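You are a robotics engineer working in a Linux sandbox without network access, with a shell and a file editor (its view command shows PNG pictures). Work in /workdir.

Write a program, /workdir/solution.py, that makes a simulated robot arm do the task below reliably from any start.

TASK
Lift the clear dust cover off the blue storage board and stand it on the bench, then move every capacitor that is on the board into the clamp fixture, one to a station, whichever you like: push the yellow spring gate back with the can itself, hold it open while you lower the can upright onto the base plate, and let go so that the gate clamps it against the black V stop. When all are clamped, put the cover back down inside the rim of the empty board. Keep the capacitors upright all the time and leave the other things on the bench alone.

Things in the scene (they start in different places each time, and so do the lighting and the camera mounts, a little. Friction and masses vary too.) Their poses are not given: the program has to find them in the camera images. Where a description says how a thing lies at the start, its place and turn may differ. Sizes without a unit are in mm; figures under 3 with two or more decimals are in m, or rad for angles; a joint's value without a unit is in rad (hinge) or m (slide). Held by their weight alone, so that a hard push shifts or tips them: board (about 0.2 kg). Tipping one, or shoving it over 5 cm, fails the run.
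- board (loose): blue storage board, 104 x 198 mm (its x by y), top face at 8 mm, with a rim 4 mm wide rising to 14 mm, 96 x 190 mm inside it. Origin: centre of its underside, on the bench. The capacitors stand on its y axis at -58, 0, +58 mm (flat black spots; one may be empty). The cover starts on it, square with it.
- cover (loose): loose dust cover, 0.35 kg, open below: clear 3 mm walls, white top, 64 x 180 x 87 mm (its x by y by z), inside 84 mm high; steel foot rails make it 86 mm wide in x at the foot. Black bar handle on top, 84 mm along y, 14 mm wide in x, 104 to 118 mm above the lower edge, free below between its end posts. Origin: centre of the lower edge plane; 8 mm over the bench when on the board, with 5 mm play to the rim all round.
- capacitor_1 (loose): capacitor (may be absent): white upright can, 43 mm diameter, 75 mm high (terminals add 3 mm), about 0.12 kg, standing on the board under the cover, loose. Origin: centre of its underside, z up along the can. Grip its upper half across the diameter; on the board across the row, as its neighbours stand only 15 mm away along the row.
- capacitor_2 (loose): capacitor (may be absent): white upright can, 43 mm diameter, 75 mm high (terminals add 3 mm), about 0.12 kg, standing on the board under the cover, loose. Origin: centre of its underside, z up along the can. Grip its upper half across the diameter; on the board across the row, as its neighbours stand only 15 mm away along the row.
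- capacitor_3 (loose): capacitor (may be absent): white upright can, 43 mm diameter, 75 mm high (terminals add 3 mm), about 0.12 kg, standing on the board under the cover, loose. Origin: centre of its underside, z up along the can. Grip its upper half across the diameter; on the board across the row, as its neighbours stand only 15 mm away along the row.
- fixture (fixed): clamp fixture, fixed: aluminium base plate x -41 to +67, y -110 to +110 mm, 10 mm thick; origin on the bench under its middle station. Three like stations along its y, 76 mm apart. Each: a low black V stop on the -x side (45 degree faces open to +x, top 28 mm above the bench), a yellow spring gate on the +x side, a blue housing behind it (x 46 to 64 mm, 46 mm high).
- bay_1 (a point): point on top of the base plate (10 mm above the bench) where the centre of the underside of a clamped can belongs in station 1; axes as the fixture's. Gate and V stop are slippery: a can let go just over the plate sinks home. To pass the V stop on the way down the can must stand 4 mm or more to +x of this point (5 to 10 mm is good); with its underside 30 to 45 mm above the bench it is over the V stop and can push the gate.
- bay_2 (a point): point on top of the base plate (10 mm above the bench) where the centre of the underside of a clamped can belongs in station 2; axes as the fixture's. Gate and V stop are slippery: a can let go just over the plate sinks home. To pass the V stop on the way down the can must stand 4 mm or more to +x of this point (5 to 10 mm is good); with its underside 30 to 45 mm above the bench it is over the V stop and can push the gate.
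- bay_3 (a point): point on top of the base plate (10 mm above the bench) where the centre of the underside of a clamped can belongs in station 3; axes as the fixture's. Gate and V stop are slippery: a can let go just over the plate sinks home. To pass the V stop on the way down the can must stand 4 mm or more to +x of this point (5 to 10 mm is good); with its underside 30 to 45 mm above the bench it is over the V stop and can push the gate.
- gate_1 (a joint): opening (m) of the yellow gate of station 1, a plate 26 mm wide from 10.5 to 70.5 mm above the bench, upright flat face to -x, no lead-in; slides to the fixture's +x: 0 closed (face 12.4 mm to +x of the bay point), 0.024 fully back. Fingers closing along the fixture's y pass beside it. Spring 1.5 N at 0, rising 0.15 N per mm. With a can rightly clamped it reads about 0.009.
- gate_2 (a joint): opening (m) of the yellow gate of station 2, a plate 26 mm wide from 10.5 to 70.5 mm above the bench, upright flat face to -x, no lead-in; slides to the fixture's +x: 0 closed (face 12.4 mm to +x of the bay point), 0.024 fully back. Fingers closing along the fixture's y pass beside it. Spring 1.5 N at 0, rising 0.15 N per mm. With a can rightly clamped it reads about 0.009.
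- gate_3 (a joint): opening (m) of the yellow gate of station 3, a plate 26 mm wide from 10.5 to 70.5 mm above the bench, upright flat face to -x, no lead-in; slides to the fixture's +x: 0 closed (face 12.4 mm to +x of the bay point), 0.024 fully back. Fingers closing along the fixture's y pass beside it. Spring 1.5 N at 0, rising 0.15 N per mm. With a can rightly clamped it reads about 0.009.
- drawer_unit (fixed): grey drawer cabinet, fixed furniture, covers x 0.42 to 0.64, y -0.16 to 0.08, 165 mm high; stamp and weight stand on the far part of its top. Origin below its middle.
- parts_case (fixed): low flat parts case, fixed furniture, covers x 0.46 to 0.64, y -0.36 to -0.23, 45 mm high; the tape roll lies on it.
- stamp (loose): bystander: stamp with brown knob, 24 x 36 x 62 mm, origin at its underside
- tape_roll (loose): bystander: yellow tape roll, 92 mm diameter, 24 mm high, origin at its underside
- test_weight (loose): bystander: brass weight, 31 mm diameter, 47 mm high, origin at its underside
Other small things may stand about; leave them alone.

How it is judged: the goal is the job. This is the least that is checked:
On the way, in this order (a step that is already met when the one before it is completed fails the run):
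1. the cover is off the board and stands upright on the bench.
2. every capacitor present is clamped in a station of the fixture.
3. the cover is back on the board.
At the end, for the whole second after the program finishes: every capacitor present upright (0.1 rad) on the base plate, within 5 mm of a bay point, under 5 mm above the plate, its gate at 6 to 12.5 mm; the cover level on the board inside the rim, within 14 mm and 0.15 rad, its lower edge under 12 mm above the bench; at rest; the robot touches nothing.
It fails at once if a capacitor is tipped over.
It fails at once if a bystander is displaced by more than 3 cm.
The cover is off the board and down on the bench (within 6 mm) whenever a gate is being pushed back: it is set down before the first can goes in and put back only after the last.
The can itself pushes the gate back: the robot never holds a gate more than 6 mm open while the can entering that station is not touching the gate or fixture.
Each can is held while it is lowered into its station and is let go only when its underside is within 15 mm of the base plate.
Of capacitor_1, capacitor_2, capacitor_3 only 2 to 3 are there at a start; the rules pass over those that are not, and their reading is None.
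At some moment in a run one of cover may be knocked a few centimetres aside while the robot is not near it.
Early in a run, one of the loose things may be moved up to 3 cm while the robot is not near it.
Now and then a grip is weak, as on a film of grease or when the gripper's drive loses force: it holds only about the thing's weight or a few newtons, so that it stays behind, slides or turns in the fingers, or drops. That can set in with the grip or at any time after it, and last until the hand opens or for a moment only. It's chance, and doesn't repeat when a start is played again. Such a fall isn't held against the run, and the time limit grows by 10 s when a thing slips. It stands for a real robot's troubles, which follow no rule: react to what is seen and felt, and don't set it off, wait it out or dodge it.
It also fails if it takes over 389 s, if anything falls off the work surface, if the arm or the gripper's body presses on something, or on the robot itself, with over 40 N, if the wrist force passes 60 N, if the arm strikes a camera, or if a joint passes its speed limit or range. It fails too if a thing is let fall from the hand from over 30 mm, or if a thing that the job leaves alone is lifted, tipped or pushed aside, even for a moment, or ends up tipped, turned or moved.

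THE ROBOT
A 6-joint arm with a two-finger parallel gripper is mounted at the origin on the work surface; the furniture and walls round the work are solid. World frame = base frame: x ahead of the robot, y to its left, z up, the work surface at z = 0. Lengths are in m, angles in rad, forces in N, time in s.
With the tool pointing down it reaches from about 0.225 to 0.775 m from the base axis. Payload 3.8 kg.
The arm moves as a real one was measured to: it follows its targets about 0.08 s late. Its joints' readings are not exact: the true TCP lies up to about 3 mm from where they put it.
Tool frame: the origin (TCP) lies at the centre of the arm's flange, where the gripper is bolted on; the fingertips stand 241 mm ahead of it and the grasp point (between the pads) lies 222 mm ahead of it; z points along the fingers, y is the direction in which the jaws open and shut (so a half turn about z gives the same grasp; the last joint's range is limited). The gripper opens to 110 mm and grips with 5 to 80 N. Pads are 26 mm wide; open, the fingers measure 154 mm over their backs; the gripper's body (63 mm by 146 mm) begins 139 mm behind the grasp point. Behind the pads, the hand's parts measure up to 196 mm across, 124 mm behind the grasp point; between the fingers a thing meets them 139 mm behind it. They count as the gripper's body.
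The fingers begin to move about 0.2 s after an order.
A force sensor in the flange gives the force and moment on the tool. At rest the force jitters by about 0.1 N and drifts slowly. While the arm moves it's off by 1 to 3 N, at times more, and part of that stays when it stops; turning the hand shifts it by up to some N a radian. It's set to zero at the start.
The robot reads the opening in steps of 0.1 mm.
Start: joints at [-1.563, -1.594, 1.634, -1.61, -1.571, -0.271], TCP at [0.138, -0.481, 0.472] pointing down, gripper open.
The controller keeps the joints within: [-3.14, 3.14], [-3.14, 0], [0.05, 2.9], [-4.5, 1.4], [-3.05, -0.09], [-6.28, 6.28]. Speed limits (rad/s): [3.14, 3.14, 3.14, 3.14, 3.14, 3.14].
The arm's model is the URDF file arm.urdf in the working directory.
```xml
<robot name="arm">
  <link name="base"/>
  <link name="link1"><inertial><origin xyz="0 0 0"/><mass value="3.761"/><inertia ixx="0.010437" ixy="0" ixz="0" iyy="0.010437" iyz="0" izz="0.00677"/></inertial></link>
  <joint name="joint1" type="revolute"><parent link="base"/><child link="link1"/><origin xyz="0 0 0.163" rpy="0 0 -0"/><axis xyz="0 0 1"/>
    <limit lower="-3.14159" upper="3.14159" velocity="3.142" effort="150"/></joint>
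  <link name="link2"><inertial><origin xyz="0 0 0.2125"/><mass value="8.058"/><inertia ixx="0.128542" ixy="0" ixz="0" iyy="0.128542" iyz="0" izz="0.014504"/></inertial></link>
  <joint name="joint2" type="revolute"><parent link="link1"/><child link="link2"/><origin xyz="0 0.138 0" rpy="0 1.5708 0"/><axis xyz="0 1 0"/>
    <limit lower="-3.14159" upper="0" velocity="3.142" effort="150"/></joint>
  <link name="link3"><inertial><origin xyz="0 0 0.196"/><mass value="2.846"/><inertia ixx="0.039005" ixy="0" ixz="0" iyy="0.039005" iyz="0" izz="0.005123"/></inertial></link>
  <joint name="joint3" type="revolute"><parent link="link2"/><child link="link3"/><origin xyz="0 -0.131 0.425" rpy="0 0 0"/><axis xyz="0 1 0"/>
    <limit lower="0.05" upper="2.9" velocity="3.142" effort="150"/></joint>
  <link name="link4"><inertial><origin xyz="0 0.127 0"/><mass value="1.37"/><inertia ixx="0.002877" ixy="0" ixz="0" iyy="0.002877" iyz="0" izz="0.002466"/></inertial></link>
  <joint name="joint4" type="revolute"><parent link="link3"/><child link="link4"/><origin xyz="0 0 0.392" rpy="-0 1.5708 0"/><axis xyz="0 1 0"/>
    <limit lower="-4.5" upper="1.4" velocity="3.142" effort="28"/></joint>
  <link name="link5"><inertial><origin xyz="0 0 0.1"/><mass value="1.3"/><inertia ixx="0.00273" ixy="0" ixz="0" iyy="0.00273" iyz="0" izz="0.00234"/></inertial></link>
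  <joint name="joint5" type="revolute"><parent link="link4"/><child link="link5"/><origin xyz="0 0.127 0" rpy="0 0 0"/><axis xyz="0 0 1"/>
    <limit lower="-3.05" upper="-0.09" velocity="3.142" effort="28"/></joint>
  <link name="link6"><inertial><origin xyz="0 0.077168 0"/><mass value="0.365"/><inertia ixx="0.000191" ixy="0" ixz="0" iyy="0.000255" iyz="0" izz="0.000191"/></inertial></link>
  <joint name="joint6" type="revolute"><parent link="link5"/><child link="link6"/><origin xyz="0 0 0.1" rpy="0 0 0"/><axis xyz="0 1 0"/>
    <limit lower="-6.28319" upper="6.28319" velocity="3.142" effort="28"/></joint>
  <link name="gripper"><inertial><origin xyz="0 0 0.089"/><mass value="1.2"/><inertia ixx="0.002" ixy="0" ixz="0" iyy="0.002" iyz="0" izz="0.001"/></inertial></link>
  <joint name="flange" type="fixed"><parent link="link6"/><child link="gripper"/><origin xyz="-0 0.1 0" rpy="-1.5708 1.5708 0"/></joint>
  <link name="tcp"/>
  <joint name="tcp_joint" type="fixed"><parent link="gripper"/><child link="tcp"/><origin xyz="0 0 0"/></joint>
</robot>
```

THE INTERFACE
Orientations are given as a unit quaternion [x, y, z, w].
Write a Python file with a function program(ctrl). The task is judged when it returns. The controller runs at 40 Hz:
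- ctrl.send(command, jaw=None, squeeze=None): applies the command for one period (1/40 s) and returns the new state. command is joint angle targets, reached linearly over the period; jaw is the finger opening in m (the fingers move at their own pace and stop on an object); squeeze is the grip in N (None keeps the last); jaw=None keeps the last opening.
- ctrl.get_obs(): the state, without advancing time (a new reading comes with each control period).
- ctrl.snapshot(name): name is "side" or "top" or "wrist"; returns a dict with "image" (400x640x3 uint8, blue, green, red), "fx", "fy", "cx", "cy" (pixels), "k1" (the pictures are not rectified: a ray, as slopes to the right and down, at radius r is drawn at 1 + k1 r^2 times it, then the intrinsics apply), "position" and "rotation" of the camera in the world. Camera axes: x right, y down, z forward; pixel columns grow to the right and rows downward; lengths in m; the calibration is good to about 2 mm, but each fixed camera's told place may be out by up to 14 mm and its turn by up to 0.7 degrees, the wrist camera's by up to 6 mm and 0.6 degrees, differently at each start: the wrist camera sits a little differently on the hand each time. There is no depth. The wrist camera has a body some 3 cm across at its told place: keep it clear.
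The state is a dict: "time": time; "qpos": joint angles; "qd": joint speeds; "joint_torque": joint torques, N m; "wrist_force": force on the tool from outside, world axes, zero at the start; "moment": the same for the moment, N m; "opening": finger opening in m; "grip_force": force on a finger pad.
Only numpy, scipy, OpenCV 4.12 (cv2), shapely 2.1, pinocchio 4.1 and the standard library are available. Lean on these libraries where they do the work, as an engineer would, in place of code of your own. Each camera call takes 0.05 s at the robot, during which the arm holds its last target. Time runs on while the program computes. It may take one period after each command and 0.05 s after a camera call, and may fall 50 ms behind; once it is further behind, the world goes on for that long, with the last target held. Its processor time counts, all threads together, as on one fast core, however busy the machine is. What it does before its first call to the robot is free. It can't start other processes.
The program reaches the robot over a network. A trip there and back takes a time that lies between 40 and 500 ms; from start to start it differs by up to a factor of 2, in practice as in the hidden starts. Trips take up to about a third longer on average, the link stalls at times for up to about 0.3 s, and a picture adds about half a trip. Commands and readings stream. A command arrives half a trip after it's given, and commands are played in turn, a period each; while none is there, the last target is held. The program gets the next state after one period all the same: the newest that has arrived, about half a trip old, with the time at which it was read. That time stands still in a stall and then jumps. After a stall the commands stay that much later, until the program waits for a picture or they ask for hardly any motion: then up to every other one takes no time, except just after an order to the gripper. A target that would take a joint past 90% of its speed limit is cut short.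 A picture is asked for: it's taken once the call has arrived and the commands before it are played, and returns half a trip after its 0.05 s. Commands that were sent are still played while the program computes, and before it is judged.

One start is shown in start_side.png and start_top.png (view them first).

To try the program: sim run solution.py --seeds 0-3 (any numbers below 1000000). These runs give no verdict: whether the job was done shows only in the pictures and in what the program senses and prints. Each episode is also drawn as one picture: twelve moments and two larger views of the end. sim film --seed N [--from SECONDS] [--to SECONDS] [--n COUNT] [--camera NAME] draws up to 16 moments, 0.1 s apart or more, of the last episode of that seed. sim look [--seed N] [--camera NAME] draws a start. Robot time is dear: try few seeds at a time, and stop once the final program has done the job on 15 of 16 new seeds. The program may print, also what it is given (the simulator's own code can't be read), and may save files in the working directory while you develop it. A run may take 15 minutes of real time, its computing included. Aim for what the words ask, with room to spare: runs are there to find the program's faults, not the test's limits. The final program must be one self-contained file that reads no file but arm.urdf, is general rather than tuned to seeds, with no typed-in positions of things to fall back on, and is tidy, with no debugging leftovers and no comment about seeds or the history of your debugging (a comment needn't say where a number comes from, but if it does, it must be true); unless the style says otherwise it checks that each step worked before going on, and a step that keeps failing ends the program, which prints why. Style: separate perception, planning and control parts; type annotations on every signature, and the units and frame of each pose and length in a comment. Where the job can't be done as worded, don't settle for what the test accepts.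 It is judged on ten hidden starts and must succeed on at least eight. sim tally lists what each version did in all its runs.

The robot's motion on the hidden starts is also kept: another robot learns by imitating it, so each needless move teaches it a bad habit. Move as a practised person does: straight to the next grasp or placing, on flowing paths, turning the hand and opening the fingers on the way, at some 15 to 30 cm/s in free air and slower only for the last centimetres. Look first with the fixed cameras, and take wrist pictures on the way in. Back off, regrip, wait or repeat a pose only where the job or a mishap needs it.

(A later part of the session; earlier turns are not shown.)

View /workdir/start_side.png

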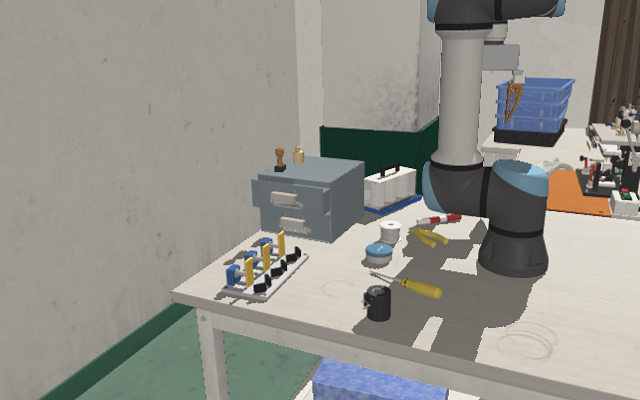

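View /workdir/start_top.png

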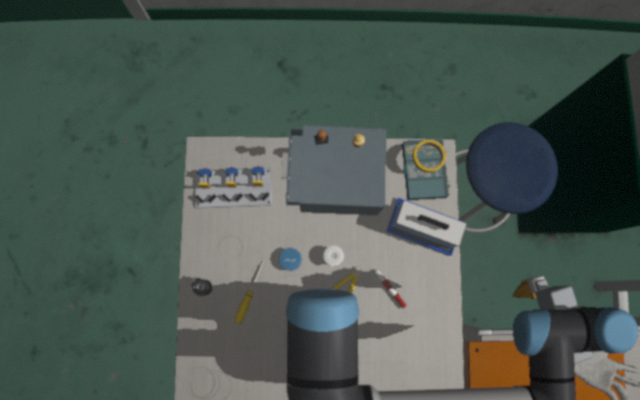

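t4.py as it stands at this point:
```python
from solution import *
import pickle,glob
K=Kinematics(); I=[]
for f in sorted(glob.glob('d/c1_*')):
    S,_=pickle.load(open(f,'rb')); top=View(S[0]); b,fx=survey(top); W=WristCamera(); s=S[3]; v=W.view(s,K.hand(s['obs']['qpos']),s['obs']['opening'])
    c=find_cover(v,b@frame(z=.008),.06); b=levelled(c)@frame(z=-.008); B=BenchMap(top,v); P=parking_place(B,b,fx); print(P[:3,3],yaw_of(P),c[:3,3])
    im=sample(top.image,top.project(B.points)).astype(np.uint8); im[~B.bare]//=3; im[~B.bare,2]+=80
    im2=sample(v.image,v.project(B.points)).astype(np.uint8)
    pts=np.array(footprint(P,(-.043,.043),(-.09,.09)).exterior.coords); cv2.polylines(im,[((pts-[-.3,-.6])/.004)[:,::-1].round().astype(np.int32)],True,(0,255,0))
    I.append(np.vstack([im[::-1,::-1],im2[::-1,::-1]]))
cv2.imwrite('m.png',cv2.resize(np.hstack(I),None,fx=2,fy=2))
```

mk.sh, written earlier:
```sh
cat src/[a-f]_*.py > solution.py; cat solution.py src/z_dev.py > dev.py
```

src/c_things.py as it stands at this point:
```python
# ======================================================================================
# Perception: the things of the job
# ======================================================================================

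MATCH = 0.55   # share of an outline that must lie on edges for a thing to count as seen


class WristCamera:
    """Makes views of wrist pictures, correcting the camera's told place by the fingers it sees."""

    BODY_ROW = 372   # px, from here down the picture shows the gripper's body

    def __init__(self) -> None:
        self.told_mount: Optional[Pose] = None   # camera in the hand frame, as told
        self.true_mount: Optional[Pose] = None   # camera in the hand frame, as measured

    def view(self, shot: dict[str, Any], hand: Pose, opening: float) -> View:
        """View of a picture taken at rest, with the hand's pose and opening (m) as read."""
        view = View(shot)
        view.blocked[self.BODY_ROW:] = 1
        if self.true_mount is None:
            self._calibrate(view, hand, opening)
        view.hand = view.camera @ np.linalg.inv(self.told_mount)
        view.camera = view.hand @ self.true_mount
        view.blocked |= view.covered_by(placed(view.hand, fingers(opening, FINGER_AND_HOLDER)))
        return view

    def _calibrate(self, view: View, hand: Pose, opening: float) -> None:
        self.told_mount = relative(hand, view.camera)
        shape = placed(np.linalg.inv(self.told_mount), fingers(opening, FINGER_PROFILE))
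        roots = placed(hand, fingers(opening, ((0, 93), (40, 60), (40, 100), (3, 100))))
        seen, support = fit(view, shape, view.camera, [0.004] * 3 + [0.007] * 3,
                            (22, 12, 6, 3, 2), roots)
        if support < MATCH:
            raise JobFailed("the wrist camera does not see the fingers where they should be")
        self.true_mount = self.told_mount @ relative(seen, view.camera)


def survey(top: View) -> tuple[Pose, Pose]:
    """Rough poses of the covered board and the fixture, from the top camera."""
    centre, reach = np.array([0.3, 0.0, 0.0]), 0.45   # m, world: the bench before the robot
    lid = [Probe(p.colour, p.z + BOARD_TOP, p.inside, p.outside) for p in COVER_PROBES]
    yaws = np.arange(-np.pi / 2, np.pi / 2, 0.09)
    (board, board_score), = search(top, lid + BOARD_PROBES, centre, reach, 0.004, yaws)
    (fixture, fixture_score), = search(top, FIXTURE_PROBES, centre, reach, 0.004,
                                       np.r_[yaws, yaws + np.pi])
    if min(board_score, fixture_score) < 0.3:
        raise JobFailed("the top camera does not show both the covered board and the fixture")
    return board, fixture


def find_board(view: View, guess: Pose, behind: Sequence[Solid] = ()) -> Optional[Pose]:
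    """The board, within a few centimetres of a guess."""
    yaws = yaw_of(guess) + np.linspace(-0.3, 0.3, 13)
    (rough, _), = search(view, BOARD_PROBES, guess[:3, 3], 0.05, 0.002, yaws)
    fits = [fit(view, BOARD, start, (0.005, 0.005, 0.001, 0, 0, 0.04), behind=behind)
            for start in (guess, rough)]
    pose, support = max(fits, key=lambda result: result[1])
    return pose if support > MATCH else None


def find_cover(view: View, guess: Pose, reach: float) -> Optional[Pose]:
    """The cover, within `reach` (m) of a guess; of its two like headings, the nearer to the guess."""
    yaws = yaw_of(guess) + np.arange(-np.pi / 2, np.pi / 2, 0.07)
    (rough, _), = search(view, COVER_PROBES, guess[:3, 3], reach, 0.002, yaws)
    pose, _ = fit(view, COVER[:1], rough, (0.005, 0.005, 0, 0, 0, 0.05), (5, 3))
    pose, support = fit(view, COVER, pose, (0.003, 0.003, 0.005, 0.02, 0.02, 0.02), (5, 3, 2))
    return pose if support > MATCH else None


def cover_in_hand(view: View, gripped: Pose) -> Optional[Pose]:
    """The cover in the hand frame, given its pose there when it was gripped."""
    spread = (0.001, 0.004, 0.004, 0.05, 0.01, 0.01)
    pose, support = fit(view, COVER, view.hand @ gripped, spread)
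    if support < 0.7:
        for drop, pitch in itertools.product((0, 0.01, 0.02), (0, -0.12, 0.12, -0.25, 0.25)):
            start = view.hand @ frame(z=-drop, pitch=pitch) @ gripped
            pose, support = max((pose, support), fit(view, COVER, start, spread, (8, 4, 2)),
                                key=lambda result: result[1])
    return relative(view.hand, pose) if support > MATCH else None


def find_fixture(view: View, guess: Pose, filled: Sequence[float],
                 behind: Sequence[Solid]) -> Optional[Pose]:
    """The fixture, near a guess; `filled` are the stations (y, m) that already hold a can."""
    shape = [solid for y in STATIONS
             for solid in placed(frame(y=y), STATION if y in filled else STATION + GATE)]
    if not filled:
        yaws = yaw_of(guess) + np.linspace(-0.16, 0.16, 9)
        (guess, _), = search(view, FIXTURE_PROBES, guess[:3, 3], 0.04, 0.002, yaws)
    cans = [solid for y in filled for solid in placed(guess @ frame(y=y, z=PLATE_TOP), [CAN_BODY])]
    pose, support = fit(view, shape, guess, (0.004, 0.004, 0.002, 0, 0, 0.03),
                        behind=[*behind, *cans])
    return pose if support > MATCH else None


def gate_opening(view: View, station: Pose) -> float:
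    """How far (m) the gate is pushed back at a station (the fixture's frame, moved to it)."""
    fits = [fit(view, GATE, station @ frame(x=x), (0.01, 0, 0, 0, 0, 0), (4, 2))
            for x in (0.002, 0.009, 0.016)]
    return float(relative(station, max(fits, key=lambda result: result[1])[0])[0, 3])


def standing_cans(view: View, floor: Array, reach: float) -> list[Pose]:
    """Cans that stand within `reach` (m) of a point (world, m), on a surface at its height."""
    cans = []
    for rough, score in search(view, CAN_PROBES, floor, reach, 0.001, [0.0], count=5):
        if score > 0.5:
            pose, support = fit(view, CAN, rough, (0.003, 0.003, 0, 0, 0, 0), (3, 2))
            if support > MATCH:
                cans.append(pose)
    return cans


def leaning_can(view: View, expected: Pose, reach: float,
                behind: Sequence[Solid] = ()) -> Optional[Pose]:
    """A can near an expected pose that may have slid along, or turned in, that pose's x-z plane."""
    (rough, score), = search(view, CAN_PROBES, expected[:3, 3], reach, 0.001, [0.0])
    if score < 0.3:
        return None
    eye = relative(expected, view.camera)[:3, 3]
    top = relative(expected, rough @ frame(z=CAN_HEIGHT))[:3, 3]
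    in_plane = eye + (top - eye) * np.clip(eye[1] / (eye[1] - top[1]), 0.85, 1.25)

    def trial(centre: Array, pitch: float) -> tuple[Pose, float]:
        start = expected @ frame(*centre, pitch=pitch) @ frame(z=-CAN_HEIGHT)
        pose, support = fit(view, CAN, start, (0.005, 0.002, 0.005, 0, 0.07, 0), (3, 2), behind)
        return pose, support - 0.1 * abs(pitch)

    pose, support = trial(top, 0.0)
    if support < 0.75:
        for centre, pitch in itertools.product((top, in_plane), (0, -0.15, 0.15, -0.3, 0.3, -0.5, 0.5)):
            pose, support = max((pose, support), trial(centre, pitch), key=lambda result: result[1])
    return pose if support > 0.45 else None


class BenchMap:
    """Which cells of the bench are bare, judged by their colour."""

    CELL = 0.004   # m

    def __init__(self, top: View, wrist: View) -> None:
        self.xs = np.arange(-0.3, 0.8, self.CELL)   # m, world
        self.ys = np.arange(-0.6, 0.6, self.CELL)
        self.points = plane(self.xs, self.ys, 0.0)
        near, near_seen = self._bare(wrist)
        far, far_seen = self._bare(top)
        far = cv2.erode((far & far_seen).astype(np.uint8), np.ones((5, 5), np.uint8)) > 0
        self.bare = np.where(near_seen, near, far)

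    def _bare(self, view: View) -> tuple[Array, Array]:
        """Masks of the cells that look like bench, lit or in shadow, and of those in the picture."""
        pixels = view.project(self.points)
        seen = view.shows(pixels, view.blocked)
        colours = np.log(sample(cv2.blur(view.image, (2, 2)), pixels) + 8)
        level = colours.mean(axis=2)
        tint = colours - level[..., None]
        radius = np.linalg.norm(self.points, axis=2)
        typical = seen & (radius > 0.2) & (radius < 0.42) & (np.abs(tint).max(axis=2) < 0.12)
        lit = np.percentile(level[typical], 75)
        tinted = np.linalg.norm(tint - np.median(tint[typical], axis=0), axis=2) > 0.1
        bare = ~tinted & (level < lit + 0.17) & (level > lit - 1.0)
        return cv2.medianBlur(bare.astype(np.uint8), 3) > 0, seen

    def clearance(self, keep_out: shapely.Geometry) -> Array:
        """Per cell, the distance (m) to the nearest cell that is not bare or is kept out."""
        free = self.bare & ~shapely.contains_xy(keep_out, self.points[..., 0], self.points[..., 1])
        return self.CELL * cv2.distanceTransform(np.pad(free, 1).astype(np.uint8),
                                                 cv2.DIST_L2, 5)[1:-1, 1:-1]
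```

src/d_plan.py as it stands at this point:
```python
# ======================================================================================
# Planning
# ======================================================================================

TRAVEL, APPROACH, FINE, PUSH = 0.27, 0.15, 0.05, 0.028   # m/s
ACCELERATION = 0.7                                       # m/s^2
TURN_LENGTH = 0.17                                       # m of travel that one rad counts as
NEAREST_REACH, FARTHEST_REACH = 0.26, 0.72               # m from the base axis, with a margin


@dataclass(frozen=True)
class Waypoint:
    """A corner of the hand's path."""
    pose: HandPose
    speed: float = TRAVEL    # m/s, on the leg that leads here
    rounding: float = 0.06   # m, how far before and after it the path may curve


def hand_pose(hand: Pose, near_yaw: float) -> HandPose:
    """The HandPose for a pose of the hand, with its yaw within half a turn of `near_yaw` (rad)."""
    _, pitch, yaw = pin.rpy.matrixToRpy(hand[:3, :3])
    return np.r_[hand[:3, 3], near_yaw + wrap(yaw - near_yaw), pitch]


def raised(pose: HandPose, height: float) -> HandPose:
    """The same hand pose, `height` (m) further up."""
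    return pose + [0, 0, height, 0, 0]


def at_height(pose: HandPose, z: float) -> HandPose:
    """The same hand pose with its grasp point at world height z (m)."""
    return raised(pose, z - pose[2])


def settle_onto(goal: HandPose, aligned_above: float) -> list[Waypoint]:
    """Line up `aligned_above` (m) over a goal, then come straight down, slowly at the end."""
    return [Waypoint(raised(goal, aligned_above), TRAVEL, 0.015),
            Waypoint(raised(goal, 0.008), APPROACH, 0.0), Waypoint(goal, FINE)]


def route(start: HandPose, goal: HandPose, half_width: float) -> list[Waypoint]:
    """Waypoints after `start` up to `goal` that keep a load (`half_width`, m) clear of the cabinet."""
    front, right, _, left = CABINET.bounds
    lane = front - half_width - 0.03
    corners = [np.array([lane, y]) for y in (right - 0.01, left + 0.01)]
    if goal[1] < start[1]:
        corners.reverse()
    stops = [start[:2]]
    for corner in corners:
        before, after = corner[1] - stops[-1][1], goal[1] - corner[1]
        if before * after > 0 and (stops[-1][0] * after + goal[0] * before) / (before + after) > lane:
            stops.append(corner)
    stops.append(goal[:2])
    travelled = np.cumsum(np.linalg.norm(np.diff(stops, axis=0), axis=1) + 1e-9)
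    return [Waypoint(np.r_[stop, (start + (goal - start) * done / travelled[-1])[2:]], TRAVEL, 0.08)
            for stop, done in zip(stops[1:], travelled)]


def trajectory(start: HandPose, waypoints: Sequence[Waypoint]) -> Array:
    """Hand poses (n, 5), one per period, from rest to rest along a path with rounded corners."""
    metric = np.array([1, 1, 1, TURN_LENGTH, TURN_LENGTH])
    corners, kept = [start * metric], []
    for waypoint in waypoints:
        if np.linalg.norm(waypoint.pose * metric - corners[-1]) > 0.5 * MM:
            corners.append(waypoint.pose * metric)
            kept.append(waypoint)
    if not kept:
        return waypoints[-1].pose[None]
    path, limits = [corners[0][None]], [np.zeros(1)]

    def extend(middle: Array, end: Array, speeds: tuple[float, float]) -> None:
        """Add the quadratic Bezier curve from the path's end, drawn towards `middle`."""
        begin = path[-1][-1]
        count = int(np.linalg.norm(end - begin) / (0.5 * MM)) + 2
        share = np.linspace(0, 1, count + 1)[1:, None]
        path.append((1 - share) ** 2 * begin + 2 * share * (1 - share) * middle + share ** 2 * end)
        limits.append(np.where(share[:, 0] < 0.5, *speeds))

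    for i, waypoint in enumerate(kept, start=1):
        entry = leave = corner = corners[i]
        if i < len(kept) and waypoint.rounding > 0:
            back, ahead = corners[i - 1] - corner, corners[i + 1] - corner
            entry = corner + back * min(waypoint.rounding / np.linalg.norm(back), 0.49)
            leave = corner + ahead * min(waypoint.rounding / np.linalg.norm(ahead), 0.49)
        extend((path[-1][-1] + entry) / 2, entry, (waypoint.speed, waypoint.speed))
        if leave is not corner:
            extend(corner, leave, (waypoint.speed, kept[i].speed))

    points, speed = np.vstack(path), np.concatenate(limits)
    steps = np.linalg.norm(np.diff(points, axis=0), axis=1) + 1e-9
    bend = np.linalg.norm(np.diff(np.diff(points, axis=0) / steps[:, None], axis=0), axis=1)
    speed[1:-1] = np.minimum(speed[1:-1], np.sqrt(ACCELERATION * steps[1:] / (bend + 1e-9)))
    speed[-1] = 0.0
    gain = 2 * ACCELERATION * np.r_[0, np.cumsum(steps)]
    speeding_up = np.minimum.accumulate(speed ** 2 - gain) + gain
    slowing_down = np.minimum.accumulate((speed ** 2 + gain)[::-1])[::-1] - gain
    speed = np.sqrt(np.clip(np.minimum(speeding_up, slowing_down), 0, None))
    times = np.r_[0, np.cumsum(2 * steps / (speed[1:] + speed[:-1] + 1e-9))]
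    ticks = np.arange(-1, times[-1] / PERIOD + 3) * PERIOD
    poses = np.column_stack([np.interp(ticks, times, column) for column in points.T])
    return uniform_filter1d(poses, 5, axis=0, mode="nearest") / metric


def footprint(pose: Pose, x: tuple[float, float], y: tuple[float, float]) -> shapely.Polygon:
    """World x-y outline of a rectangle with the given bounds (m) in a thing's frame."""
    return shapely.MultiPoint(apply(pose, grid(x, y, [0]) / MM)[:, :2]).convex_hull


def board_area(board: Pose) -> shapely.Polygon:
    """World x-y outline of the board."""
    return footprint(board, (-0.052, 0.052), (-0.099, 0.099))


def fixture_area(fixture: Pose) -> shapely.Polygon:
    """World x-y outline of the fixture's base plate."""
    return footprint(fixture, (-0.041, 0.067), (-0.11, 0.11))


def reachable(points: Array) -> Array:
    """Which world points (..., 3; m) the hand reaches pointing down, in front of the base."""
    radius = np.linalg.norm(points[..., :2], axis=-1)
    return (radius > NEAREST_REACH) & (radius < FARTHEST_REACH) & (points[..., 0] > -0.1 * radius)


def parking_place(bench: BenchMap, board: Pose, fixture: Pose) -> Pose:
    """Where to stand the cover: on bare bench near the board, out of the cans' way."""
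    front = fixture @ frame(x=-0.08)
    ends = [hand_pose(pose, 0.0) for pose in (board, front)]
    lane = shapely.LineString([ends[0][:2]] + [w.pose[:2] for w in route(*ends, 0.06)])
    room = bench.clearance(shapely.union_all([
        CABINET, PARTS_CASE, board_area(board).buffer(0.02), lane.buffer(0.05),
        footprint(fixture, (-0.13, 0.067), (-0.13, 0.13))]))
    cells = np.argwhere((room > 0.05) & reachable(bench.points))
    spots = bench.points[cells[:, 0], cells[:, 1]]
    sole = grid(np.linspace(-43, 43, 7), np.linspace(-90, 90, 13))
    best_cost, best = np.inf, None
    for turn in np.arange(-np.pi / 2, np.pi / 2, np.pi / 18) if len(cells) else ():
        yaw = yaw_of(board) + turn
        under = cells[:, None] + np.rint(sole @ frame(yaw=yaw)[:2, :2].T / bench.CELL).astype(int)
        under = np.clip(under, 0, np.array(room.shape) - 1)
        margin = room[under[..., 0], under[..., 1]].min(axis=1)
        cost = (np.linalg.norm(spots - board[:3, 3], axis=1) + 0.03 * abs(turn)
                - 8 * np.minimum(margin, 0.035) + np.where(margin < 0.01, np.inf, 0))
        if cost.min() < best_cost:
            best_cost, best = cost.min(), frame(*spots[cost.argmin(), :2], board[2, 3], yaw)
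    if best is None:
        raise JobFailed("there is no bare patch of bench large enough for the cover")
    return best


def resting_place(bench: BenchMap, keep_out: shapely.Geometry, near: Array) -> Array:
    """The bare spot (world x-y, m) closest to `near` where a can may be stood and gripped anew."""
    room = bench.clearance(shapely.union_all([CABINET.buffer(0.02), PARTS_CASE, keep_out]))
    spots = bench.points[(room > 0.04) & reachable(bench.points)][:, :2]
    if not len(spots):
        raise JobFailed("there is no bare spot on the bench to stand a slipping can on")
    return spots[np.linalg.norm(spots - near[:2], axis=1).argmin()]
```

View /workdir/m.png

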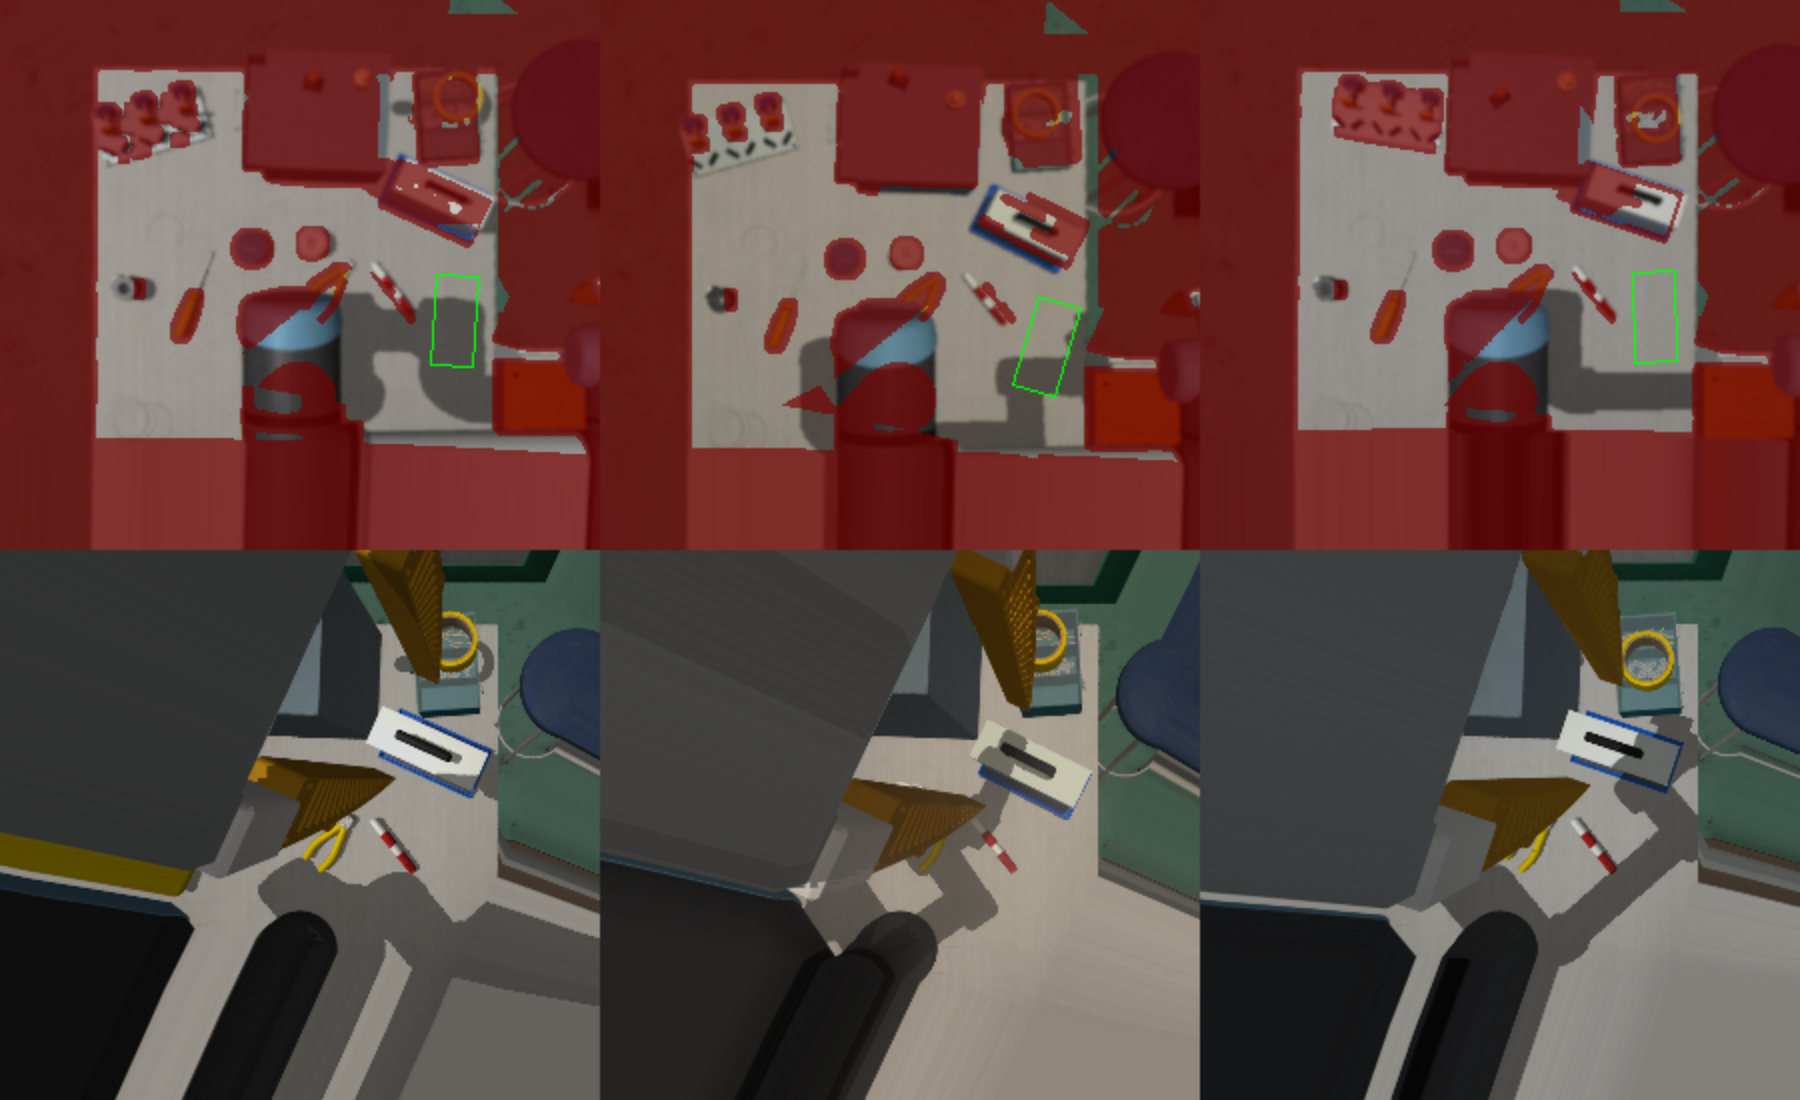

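```bash
cd /workdir; python3 - <<'E'
p='src/c_things.py'; s=open(p).read()
s=s.replace("self._bare(wrist)","self._bare(wrist, 5)").replace("self._bare(top)","self._bare(top, 17)")
s=s.replace('''    def _bare(self, view: View) -> tuple[Array, Array]:
        """Masks of the cells that look like bench, lit or in shadow, and of those in the picture."""''','''    def _bare(self, view: View, blot: int) -> tuple[Array, Array]:
        """Masks of the cells that look like bench, lit or in shadow, and of those in the picture.

        A dark patch narrower than `blot` (cells) is taken for a thing rather than a shadow.
        """''')
s=s.replace('''        bare = ~tinted & (level < lit + 0.17) & (level > lit - 1.0)''','''        dark = cv2.morphologyEx(level, cv2.MORPH_BLACKHAT, np.ones((blot, blot), np.uint8)) > 0.3
        bare = ~tinted & ~dark & (level < lit + 0.17) & (level > lit - 1.0)''')
open(p,'w').write(s)
p='src/d_plan.py'; s=open(p).read()
s=s.replace("- 8 * np.minimum(margin, 0.035)","- 15 * np.minimum(margin, 0.04)")
open(p,'w').write(s)
E
sh mk.sh; python3 t4.py; sim run dev.py --seeds 0-2; tail -n 60 d/r_*.txt
```

```text
[ 0.072      -0.256      -0.00126437] 0.09835106675376548 [ 0.38784677 -0.27458113  0.00673563]
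[ 0.104      -0.296      -0.00124257] -1.8560372237642517 [ 0.34957071 -0.27352813  0.00675743]
[ 6.80000000e-02 -2.56000000e-01  1.18698365e-04] 0.026605722549378874 [ 0.39016586 -0.25864908  0.0081187 ]
seed 0: stopped at 56.83 s: the force at the wrist passed 60 N (56.83 s, 0.72 s of it while the program computed)
  peaks (forces smoothed over 0.04 s; joint_speed as a share of its limit): {'wrist_N': 60.63, 'joint_speed': 0.32}
  printed:
    31.8 clamping a can: the grip lost its force
seed 1: ran (67.03 s, 0.9 s of it while the program computed)
  peaks (forces smoothed over 0.04 s; joint_speed as a share of its limit): {'wrist_N': 4.86, 'joint_speed': 0.6}
  printed:
    5.7 taking the cover off: it slipped out of the fingers
    65.5 Done: 3 capacitors are clamped and the cover is back.
    id 231598
seed 2: ran (64.37 s, 0.97 s of it while the program computed)
  peaks (forces smoothed over 0.04 s; joint_speed as a share of its limit): {'wrist_N': 4.21, 'joint_speed': 0.45}
  printed:
    62.8 Done: 3 capacitors are clamped and the cover is back.
    id 224883
seed 0 drawn, picture: /workdir/pics/film_9_0.png
seed 1 drawn, picture: /workdir/pics/film_9_1.png
seed 2 drawn, picture: /workdir/pics/film_9_2.png
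3 run
==> d/r_224883.txt <==
   0.3 #0 survey [[400.0, -272.0, 0.0, 0.0, 0.0, -23.0], [532.0, 288.0, 0.0, 0.0, -0.0, 18.3]] [] 0.41s
   3.2 #1 find_cover [387.9, -274.7, 6.6, 0.2, 0.0, -24.3] [0.94, 0.97] 0.07s
   3.2 #1 parking_place [72.0, -256.0, -1.4, 0.0, -0.0, 5.7] [] 0.08s
   8.4 #2 cover_in_hand [1.0, 0.7, -110.3, 0.3, 0.4, -90.1] [0.69, 0.68, 0.67, 0.7, 0.65, 0.69] 0.39s
  10.3 #3 find_cover [71.5, -256.6, -0.1, -0.2, 0.4, 5.6] [0.2, 0.83] 0.05s
  13.0 #4 find_board [389.9, -274.3, -1.1, 0.0, 0.0, -24.4] [1.0, 1.0] 0.04s
  13.0 #4 standing_cans [[25.6, 52.2], [-2.1, 0.8], [-26.4, -52.3]] [0.82, 0.96, 0.92, 0.33, 0.26] 0.06s
  19.3 #5 leaning_can [0.5, -0.1, -56.6, -0.0, -0.0, 0.0] [0.99] 0.03s
  19.3 #5 find_fixture [522.0, 283.6, 1.2, 0.0, -0.0, 15.3] [0.91] 0.06s
  21.9 #6 gate_opening 12.4 [0.0, 0.56, 0.55] 0.03s
  21.9 #6 leaning_can [1.2, -0.1, -57.0, 0.0, -0.4, 0.0] [0.99] 0.04s
  22.8 #7 standing_cans [[-0.4, 0.8]] [0.83] 0.02s
  22.8 #7 gate_opening 8.8 [0.1, 0.59, 0.0] 0.02s
  27.6 #8 find_board [390.1, -274.0, -1.8, 0.0, 0.0, -24.4] [0.99, 0.99] 0.04s
  27.6 #8 standing_cans [[25.6, 52.4], [-26.4, -52.3]] [0.79, 0.95, 0.23, 0.29, 0.19] 0.09s
  34.1 #9 leaning_can [0.6, -0.0, -56.2, -0.0, -0.1, 0.0] [0.99] 0.04s
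  34.1 #9 find_fixture [522.1, 283.4, 0.9, 0.0, -0.0, 15.4] [0.89] 0.04s
  36.7 #10 gate_opening 12.5 [0.0, 0.63, 0.61] 0.02s
  36.7 #10 leaning_can [1.2, -0.0, -56.5, 0.0, -0.5, 0.0] [1.0] 0.03s
  37.6 #11 standing_cans [[-0.4, 0.7]] [0.8] 0.03s
  37.6 #11 gate_opening 9.0 [0.12, 0.73, 0.63] 0.02s
  41.9 #12 find_board [390.1, -274.4, -0.5, 0.0, 0.0, -24.4] [0.98, 0.98] 0.04s
  41.9 #12 standing_cans [[25.4, 52.0]] [0.97, 0.23, 0.21, 0.19, 0.11] 0.09s
  47.9 #13 leaning_can [0.4, 0.0, -57.0, 0.0, 0.2, 0.0] [0.96] 0.03s
  47.9 #13 find_fixture [522.2, 283.2, 0.1, 0.0, -0.0, 15.3] [0.92] 0.04s
  50.5 #14 gate_opening 11.7 [0.0, 0.63, 0.62] 0.02s
  50.5 #14 leaning_can [1.6, -0.0, -57.8, 0.0, -0.5, 0.0] [0.99] 0.03s
  51.5 #15 standing_cans [[-0.6, 0.6]] [0.84] 0.03s
  51.5 #15 gate_opening 8.9 [0.12, 0.71, 0.0] 0.02s
  55.7 #16 find_cover [115.3, -287.7, -1.4, 0.3, 0.8, 7.9] [0.82, 0.94] 0.06s
  60.4 #17 cover_in_hand [0.2, 0.3, -109.5, 0.6, 0.2, -90.0] [0.71] 0.03s
  62.8 #18 find_cover [388.5, -275.0, 7.3, -0.0, 0.3, -24.3] [0.92, 0.97] 0.05s
  62.8 #18 find_board [389.8, -274.5, -0.8, 0.0, 0.0, -24.4] [0.99, 0.99] 0.04s
  62.8 #18 >>> Done: 3 capacitors are clamped and the cover is back.

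==> d/r_231598.txt <==
   0.3 #0 survey [[340.0, -252.0, 0.0, 0.0, 0.0, -28.1], [508.0, 316.0, 0.0, 0.0, -0.0, 13.1]] [] 0.38s
   3.0 #1 find_cover [349.7, -273.3, 6.5, 0.2, 0.4, -26.3] [0.9, 0.88] 0.05s
   3.0 #1 parking_place [120.0, -300.0, -1.5, 0.0, 0.0, -106.3] [] 0.07s
   5.7 #1 >>> taking the cover off: it slipped out of the fingers
   7.1 #2 find_cover [349.7, -273.1, 6.5, 0.3, 0.4, -26.4] [0.84, 0.89] 0.11s
   7.1 #2 find_board [348.9, -272.8, 3.0, 0.0, 0.0, -27.0] [0.93, 0.93] 0.04s
  12.1 #3 cover_in_hand [1.1, 0.4, -109.6, 0.1, 0.3, -90.0] [0.73] 0.03s
  13.7 #4 find_cover [120.5, -298.9, -0.6, 0.1, 0.3, -106.3] [0.43, 0.83] 0.06s
  16.3 #5 find_board [349.4, -272.8, -0.1, 0.0, 0.0, -26.9] [0.92, 0.93] 0.06s
  16.3 #5 standing_cans [[26.2, 50.8], [-27.0, -51.1], [0.7, 2.2]] [0.84, 0.94, 0.94, 0.19, 0.32] 0.09s
  22.6 #6 leaning_can [0.2, -0.1, -58.5, 0.0, 0.9, 0.0] [0.87] 0.03s
  22.6 #6 find_fixture [523.4, 297.0, 1.4, 0.0, -0.0, 15.6] [0.79] 0.06s
  25.3 #7 gate_opening 11.6 [0.0, 0.75, 0.65] 0.02s
  25.3 #7 leaning_can [0.1, 0.1, -56.9, 0.0, 0.4, 0.0] [0.98] 0.02s
  26.2 #8 standing_cans [[-0.5, 0.5]] [0.81] 0.02s
  26.2 #8 gate_opening 8.9 [0.1, 0.71, 0.0] 0.02s
  30.7 #9 find_board [349.4, -272.7, 0.8, 0.0, 0.0, -26.9] [0.97, 0.95] 0.04s
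  30.7 #9 standing_cans [[-27.1, -51.4], [26.1, 50.5]] [0.94, 0.92, 0.12, 0.12] 0.09s
  36.5 #10 leaning_can [2.7, -0.4, -60.8, 0.0, -0.6, 0.0] [0.87] 0.02s
  36.5 #10 find_fixture [523.7, 296.6, 0.9, 0.0, -0.0, 15.6] [0.81] 0.02s
  39.0 #11 gate_opening 13.2 [0.0, 0.62, 0.6] 0.02s
  39.0 #11 leaning_can [3.7, 0.1, -59.3, -0.0, -2.3, 0.0] [0.97] 0.03s
  39.9 #12 standing_cans [[-0.7, 0.7]] [0.8] 0.02s
  39.9 #12 gate_opening 8.8 [0.0, 0.56, 0.0] 0.02s
  44.4 #13 find_board [349.5, -272.6, -1.1, 0.0, 0.0, -27.0] [0.96, 0.95] 0.05s
  44.4 #13 standing_cans [[-26.9, -51.0]] [0.98, 0.16, 0.13] 0.06s
  50.3 #14 leaning_can [1.9, -0.1, -57.1, 0.0, -0.8, 0.0] [0.81] 0.02s
  50.3 #14 find_fixture [523.8, 296.5, 0.2, 0.0, -0.0, 15.6] [0.88] 0.03s
  52.8 #15 gate_opening 13.3 [0.0, 0.71, 0.71] 0.02s
  52.8 #15 leaning_can [0.2, 0.0, -56.0, 0.0, 0.1, 0.0] [0.99] 0.02s
  53.7 #16 standing_cans [[-0.9, 0.5]] [0.81] 0.02s
  53.7 #16 gate_opening 8.8 [0.1, 0.73, 0.0] 0.02s
  58.2 #17 find_cover [82.5, -347.2, -0.9, 0.0, 0.2, -106.7] [0.88, 0.91] 0.07s
  63.1 #18 cover_in_hand [0.8, -0.1, -110.6, 0.3, -0.0, -90.0] [0.91] 0.03s
  65.5 #19 find_cover [349.4, -273.1, 6.5, 0.2, 0.0, -27.0] [0.92, 0.92] 0.07s
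  65.5 #19 find_board [348.8, -272.7, 2.4, 0.0, 0.0, -26.9] [0.93, 0.95] 0.06s
  65.5 #19 >>> Done: 3 capacitors are clamped and the cover is back.
```

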